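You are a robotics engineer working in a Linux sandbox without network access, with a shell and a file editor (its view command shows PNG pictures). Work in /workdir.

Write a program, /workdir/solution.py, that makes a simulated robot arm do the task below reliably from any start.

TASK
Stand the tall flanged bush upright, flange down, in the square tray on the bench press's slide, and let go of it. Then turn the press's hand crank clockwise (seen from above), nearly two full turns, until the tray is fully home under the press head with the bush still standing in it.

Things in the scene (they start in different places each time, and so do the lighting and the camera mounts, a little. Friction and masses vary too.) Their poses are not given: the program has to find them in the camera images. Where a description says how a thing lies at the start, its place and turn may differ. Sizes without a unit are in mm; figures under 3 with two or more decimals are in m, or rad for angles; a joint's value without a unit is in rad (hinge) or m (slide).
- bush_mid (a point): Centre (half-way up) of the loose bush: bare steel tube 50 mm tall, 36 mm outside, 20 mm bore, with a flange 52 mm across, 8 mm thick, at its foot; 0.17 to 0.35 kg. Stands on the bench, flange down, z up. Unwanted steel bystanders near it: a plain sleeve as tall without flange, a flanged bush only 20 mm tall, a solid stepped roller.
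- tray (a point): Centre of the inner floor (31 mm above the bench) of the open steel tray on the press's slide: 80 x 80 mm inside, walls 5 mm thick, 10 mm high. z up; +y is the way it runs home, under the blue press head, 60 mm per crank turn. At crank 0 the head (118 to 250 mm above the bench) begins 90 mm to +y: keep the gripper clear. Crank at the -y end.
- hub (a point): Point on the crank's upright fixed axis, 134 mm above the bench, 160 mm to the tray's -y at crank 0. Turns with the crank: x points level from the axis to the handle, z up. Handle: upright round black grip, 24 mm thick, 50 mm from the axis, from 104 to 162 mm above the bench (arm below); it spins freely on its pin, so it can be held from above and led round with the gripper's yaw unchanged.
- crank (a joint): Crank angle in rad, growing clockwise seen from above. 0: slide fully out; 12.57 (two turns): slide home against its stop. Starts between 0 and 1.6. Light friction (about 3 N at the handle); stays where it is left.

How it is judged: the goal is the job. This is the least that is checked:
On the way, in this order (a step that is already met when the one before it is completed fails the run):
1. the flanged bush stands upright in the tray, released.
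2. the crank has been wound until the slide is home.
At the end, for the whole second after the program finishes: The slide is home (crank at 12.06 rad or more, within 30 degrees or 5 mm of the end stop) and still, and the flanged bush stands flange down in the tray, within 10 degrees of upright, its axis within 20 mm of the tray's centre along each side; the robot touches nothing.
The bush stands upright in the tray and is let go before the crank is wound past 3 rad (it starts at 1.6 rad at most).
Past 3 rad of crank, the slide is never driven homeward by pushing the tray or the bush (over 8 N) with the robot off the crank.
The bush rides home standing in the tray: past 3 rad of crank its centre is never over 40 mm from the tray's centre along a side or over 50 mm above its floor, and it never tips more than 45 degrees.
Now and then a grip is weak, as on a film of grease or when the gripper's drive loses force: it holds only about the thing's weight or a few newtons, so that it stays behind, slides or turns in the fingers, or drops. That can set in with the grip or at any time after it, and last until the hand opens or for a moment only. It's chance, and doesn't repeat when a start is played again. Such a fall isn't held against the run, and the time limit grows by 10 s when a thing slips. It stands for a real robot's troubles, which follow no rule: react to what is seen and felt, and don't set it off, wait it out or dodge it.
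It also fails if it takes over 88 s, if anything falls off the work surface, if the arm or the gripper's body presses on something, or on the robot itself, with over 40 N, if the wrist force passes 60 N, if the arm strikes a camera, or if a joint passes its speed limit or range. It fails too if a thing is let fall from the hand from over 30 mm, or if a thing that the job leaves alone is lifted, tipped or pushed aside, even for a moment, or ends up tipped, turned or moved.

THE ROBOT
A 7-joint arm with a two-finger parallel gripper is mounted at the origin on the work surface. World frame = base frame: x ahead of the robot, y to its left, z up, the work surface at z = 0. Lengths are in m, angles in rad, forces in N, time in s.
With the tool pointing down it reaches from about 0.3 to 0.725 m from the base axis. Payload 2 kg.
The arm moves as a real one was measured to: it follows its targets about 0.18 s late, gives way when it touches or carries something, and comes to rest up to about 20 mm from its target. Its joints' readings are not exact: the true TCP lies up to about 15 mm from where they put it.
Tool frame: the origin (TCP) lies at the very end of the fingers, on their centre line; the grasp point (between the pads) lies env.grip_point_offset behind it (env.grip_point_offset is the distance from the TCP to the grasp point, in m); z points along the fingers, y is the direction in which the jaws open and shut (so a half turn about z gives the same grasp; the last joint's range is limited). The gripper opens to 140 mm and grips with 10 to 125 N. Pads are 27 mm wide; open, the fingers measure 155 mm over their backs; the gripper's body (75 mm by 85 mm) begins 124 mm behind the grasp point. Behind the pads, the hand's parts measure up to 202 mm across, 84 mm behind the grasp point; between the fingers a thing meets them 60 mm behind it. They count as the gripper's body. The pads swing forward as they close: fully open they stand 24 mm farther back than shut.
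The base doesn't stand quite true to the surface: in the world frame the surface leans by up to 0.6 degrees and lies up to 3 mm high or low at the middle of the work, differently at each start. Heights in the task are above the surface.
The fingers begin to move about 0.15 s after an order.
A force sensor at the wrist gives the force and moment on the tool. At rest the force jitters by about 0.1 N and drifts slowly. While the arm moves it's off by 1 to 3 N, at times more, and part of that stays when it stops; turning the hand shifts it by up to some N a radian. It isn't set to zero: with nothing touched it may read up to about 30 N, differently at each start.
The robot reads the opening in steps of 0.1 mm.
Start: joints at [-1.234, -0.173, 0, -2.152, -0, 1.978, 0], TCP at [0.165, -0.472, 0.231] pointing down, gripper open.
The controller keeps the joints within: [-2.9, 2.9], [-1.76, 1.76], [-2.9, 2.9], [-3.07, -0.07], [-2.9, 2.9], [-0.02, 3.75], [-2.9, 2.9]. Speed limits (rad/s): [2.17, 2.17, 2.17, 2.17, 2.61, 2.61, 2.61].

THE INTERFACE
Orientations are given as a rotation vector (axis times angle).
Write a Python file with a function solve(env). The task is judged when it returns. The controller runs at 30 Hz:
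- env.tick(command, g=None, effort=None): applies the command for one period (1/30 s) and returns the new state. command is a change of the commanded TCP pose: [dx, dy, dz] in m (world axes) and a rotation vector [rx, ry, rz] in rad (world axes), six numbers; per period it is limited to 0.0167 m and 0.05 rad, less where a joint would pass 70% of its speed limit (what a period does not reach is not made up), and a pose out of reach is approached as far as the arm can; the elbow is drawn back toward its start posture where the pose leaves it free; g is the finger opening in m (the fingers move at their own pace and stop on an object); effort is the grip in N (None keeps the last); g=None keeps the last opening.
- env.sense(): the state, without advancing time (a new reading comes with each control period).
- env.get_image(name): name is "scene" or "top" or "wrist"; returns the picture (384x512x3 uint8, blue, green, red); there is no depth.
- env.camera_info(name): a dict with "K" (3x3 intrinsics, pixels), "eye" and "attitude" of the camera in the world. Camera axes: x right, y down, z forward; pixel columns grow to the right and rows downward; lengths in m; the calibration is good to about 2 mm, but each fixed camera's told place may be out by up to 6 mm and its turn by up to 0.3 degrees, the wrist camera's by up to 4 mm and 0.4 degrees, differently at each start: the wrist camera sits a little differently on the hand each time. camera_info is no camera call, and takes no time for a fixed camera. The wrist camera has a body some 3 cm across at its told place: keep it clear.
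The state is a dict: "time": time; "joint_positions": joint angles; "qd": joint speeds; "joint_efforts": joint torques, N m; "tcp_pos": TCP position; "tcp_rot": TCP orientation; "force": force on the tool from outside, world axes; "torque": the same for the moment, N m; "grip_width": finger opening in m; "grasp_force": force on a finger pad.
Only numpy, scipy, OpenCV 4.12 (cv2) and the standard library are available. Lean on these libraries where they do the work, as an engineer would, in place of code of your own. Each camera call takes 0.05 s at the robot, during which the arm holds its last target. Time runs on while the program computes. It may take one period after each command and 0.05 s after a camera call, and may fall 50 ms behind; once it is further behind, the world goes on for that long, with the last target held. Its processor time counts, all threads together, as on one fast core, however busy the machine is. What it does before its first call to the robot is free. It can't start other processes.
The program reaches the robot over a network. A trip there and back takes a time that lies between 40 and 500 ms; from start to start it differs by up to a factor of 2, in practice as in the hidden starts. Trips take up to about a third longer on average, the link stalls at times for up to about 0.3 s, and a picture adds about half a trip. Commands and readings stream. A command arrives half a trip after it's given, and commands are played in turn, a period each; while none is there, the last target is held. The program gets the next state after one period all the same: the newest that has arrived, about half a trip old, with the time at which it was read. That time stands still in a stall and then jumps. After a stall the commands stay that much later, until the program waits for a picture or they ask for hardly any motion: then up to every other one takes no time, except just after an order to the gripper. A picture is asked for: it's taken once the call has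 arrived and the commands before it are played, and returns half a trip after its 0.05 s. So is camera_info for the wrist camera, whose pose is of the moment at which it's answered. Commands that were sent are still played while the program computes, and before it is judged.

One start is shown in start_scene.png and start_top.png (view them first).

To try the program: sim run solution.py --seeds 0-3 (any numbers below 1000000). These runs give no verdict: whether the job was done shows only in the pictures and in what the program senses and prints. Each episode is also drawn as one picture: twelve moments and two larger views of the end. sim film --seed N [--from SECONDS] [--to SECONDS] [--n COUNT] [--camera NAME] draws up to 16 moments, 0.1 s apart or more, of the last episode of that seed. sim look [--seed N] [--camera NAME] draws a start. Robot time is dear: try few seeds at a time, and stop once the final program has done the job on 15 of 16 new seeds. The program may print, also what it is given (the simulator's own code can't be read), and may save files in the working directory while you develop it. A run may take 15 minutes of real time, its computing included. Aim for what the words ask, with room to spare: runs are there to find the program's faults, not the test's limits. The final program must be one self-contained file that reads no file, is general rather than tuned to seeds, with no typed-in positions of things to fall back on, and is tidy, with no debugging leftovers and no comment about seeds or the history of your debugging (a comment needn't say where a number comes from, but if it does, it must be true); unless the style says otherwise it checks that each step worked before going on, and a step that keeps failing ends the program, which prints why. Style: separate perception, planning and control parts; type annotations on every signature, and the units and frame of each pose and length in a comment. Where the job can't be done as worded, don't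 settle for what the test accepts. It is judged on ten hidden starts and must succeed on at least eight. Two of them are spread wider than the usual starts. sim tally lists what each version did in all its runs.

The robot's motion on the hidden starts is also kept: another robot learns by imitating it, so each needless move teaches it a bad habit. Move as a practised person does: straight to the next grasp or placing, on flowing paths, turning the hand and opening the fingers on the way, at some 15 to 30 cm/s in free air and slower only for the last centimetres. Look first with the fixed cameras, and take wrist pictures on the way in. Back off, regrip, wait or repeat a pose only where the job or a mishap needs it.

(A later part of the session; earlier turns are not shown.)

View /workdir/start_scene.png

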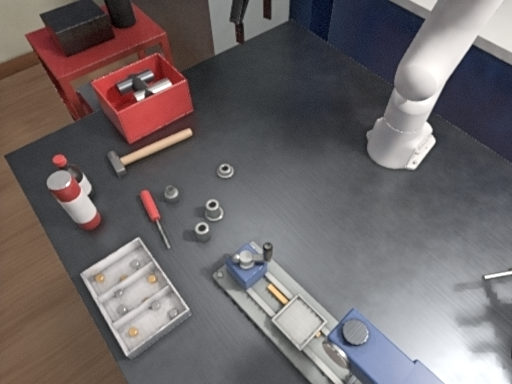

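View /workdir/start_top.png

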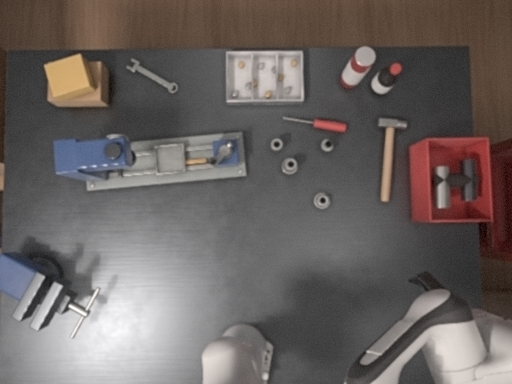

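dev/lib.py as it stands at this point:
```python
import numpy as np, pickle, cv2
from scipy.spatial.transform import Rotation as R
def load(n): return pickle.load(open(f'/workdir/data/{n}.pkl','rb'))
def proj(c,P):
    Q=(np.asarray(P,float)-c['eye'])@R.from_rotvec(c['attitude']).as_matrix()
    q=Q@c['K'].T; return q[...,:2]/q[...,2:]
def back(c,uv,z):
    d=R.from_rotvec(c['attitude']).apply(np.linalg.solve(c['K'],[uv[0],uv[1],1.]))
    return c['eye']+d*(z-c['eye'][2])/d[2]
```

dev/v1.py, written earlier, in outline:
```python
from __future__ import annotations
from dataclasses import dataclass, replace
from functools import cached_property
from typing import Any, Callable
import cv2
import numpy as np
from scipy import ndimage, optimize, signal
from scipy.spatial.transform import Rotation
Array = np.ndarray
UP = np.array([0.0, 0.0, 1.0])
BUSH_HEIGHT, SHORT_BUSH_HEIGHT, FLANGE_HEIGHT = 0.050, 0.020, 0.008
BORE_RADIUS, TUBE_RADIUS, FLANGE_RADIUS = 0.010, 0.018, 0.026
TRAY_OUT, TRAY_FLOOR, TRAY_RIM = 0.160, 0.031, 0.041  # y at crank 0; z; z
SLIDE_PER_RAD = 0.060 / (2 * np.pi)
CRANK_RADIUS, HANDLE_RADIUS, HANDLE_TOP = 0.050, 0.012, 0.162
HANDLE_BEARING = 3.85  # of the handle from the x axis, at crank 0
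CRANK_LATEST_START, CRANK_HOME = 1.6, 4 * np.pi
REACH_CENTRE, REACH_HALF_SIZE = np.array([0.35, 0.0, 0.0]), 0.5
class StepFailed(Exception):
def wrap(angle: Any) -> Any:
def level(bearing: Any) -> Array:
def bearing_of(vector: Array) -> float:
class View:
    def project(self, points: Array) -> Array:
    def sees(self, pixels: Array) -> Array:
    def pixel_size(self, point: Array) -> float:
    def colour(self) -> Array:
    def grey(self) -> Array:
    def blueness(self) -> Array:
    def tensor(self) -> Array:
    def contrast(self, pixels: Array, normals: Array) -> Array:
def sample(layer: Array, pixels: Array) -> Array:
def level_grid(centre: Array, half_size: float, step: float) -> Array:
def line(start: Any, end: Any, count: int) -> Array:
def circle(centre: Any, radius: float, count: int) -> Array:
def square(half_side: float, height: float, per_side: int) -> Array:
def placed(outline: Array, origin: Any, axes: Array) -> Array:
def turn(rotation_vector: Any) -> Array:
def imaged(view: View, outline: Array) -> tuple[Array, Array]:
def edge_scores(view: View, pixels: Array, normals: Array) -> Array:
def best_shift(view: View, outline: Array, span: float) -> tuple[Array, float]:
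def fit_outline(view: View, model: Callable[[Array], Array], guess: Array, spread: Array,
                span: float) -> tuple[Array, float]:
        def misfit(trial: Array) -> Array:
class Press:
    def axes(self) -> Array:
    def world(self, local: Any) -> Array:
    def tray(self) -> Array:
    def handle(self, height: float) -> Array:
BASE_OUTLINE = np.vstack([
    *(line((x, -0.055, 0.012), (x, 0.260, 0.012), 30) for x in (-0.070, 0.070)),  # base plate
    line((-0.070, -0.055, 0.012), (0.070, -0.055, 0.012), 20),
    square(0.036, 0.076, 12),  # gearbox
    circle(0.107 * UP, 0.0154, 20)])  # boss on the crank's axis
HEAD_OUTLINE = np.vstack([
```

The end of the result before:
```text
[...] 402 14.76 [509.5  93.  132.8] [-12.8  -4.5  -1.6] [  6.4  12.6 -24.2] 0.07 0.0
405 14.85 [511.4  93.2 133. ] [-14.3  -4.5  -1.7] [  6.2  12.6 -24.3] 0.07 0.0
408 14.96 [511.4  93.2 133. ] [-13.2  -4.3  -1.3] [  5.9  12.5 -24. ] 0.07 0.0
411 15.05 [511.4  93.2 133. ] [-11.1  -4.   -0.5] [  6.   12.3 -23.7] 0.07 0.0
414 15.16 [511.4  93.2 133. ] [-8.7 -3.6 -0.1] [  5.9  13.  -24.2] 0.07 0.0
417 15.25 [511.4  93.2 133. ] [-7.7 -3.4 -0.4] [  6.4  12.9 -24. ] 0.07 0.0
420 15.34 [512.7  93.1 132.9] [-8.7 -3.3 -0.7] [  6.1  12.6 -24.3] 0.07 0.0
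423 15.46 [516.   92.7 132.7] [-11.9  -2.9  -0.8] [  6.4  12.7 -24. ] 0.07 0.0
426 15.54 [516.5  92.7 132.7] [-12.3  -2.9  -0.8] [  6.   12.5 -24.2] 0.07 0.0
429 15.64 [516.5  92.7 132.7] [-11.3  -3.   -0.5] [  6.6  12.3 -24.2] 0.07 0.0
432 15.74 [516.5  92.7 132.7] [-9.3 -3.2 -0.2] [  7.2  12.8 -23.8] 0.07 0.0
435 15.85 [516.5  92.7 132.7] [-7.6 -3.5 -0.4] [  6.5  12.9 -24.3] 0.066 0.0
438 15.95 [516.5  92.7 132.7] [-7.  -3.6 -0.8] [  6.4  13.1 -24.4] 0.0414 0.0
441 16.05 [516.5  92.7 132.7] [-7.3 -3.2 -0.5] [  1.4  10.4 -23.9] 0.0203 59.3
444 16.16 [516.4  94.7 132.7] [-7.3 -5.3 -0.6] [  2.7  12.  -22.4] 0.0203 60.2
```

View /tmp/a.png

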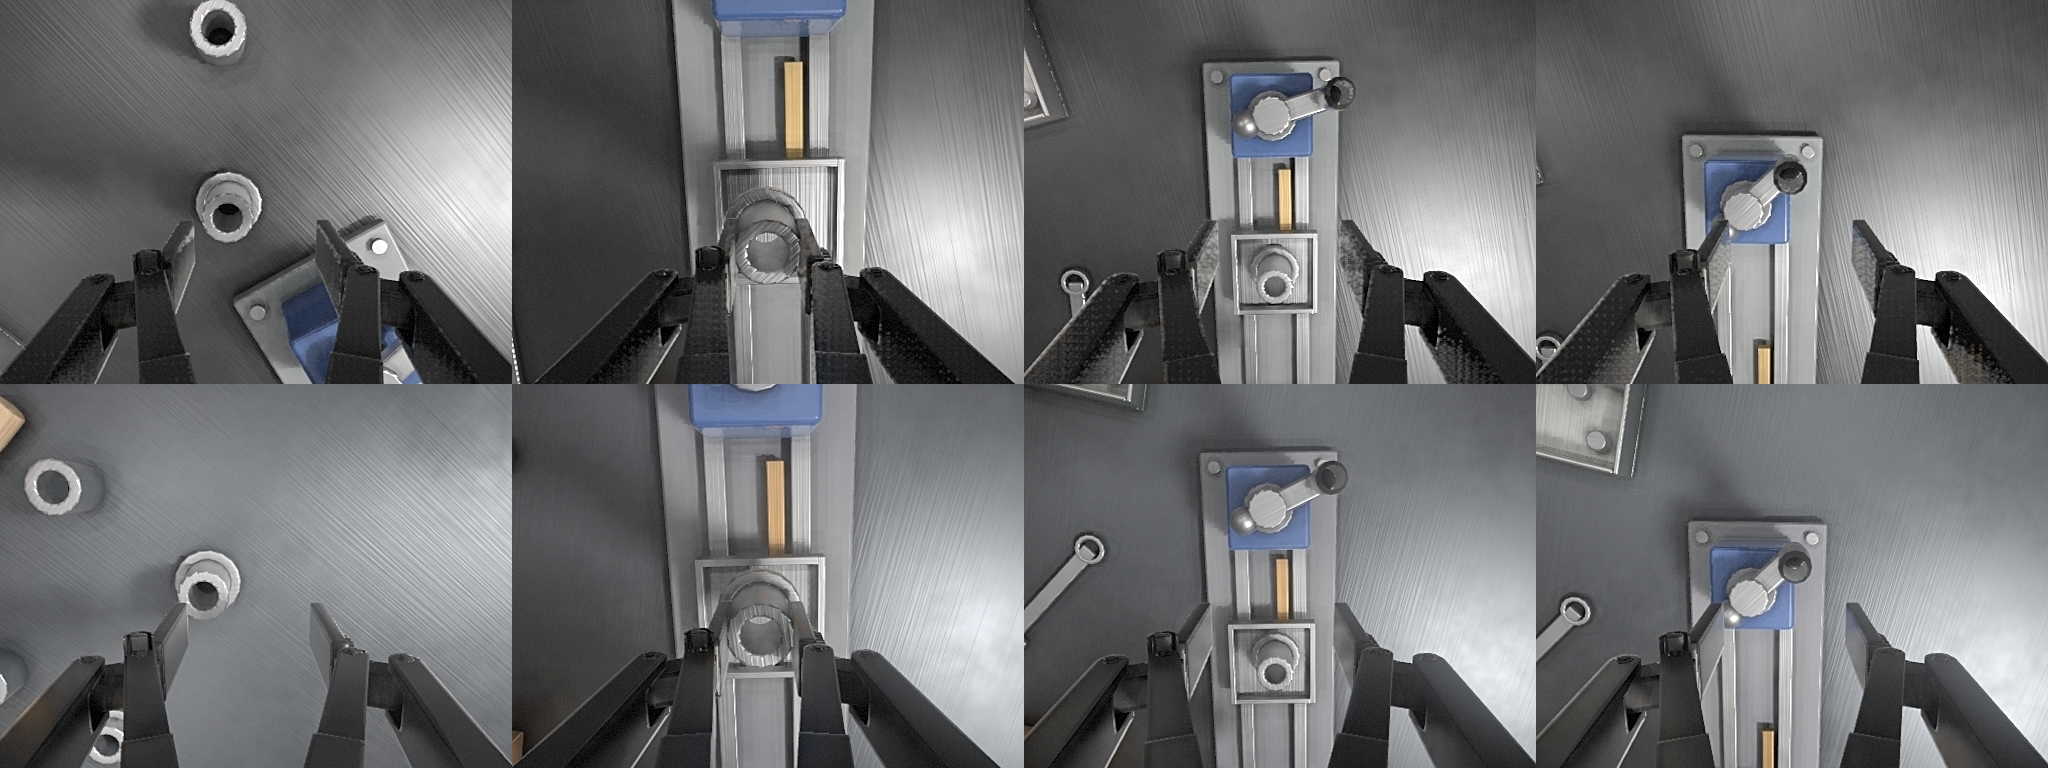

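```bash
cd /workdir; cat > dev/rec.py <<'E'
import sys; sys.path.insert(0,'/workdir/dev')
from lib import *
np.set_printoptions(suppress=True,precision=4,linewidth=200)
def views(S,n):
    r=load(f'r{n}'); c,s0=r['info_wrist']; T=R.from_rotvec(s0['tcp_rot']); e=T.inv().apply(c['eye']-s0['tcp_pos']); A=T.inv()*R.from_rotvec(c['attitude']); out=[]
    for nm,im,ci,s,k in r['pics']:
        if nm=='wrist':
            T=R.from_rotvec(s['tcp_rot']); out.append(S.View(im,c['K'],s['tcp_pos']+T.apply(e),(T*A).as_matrix(),np.zeros(im.shape[:2],np.uint8)))
    return r,out
def draw(v,O,f=6,half=70):
    uv=v.project(O[:,:3]); a=cv2.resize(v.image,None,fx=f,fy=f,interpolation=2)
    for u in uv: cv2.circle(a,tuple(((u+.5)*f-.5).round().astype(int).tolist()),1,(0,0,255),-1)
    c=np.clip(np.mean(uv,0)*f-half*f,0,[(512-2*half)*f,(384-2*half)*f]).astype(int); return a[c[1]:c[1]+2*half*f,c[0]:c[0]+2*half*f]
E
python3 - <<'E'
import sys; sys.path.insert(0,'dev')
from rec import *
import v1 as S
t=[]
for n in (1,0):
    r,V=views(S,n); B=[a[0] for _,tag,a in r['log'] if tag=='bush']; P=[S.Press(**a[0]) for _,tag,a in r['log'] if tag=='crank'][0]
    for v,b in zip(V,B):
        t.append(draw(v,S.placed(S.bush_outline(v,b),b,np.eye(3)),6,50))
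    v=V[2]; z=P.tray[2]
    def m(p): return np.vstack([S.circle(np.r_[p[:2],z+.05],p[2],24),S.circle(np.r_[p[:2],z+.05],p[3],36),S.circle(np.r_[p[:2],z+.008],p[4],40)[19:37]])
    print(S.fit_outline(v,m,np.r_[B[2][:2],.01,.018,.026],np.full(5,.003),.004),P.tray)
cv2.imwrite('/tmp/a.png',np.vstack([np.hstack(t[:3]),np.hstack(t[3:])]))
E
```

View /tmp/a.png

```text
(array([0.5969, 0.2481, 0.0106, 0.0166, 0.0252]), 0.782051282051282) [0.5985 0.2522 0.0411]
(array([0.5901, 0.2544, 0.0106, 0.0166, 0.0247]), 0.8717948717948718) [0.592  0.2628 0.0365]
```

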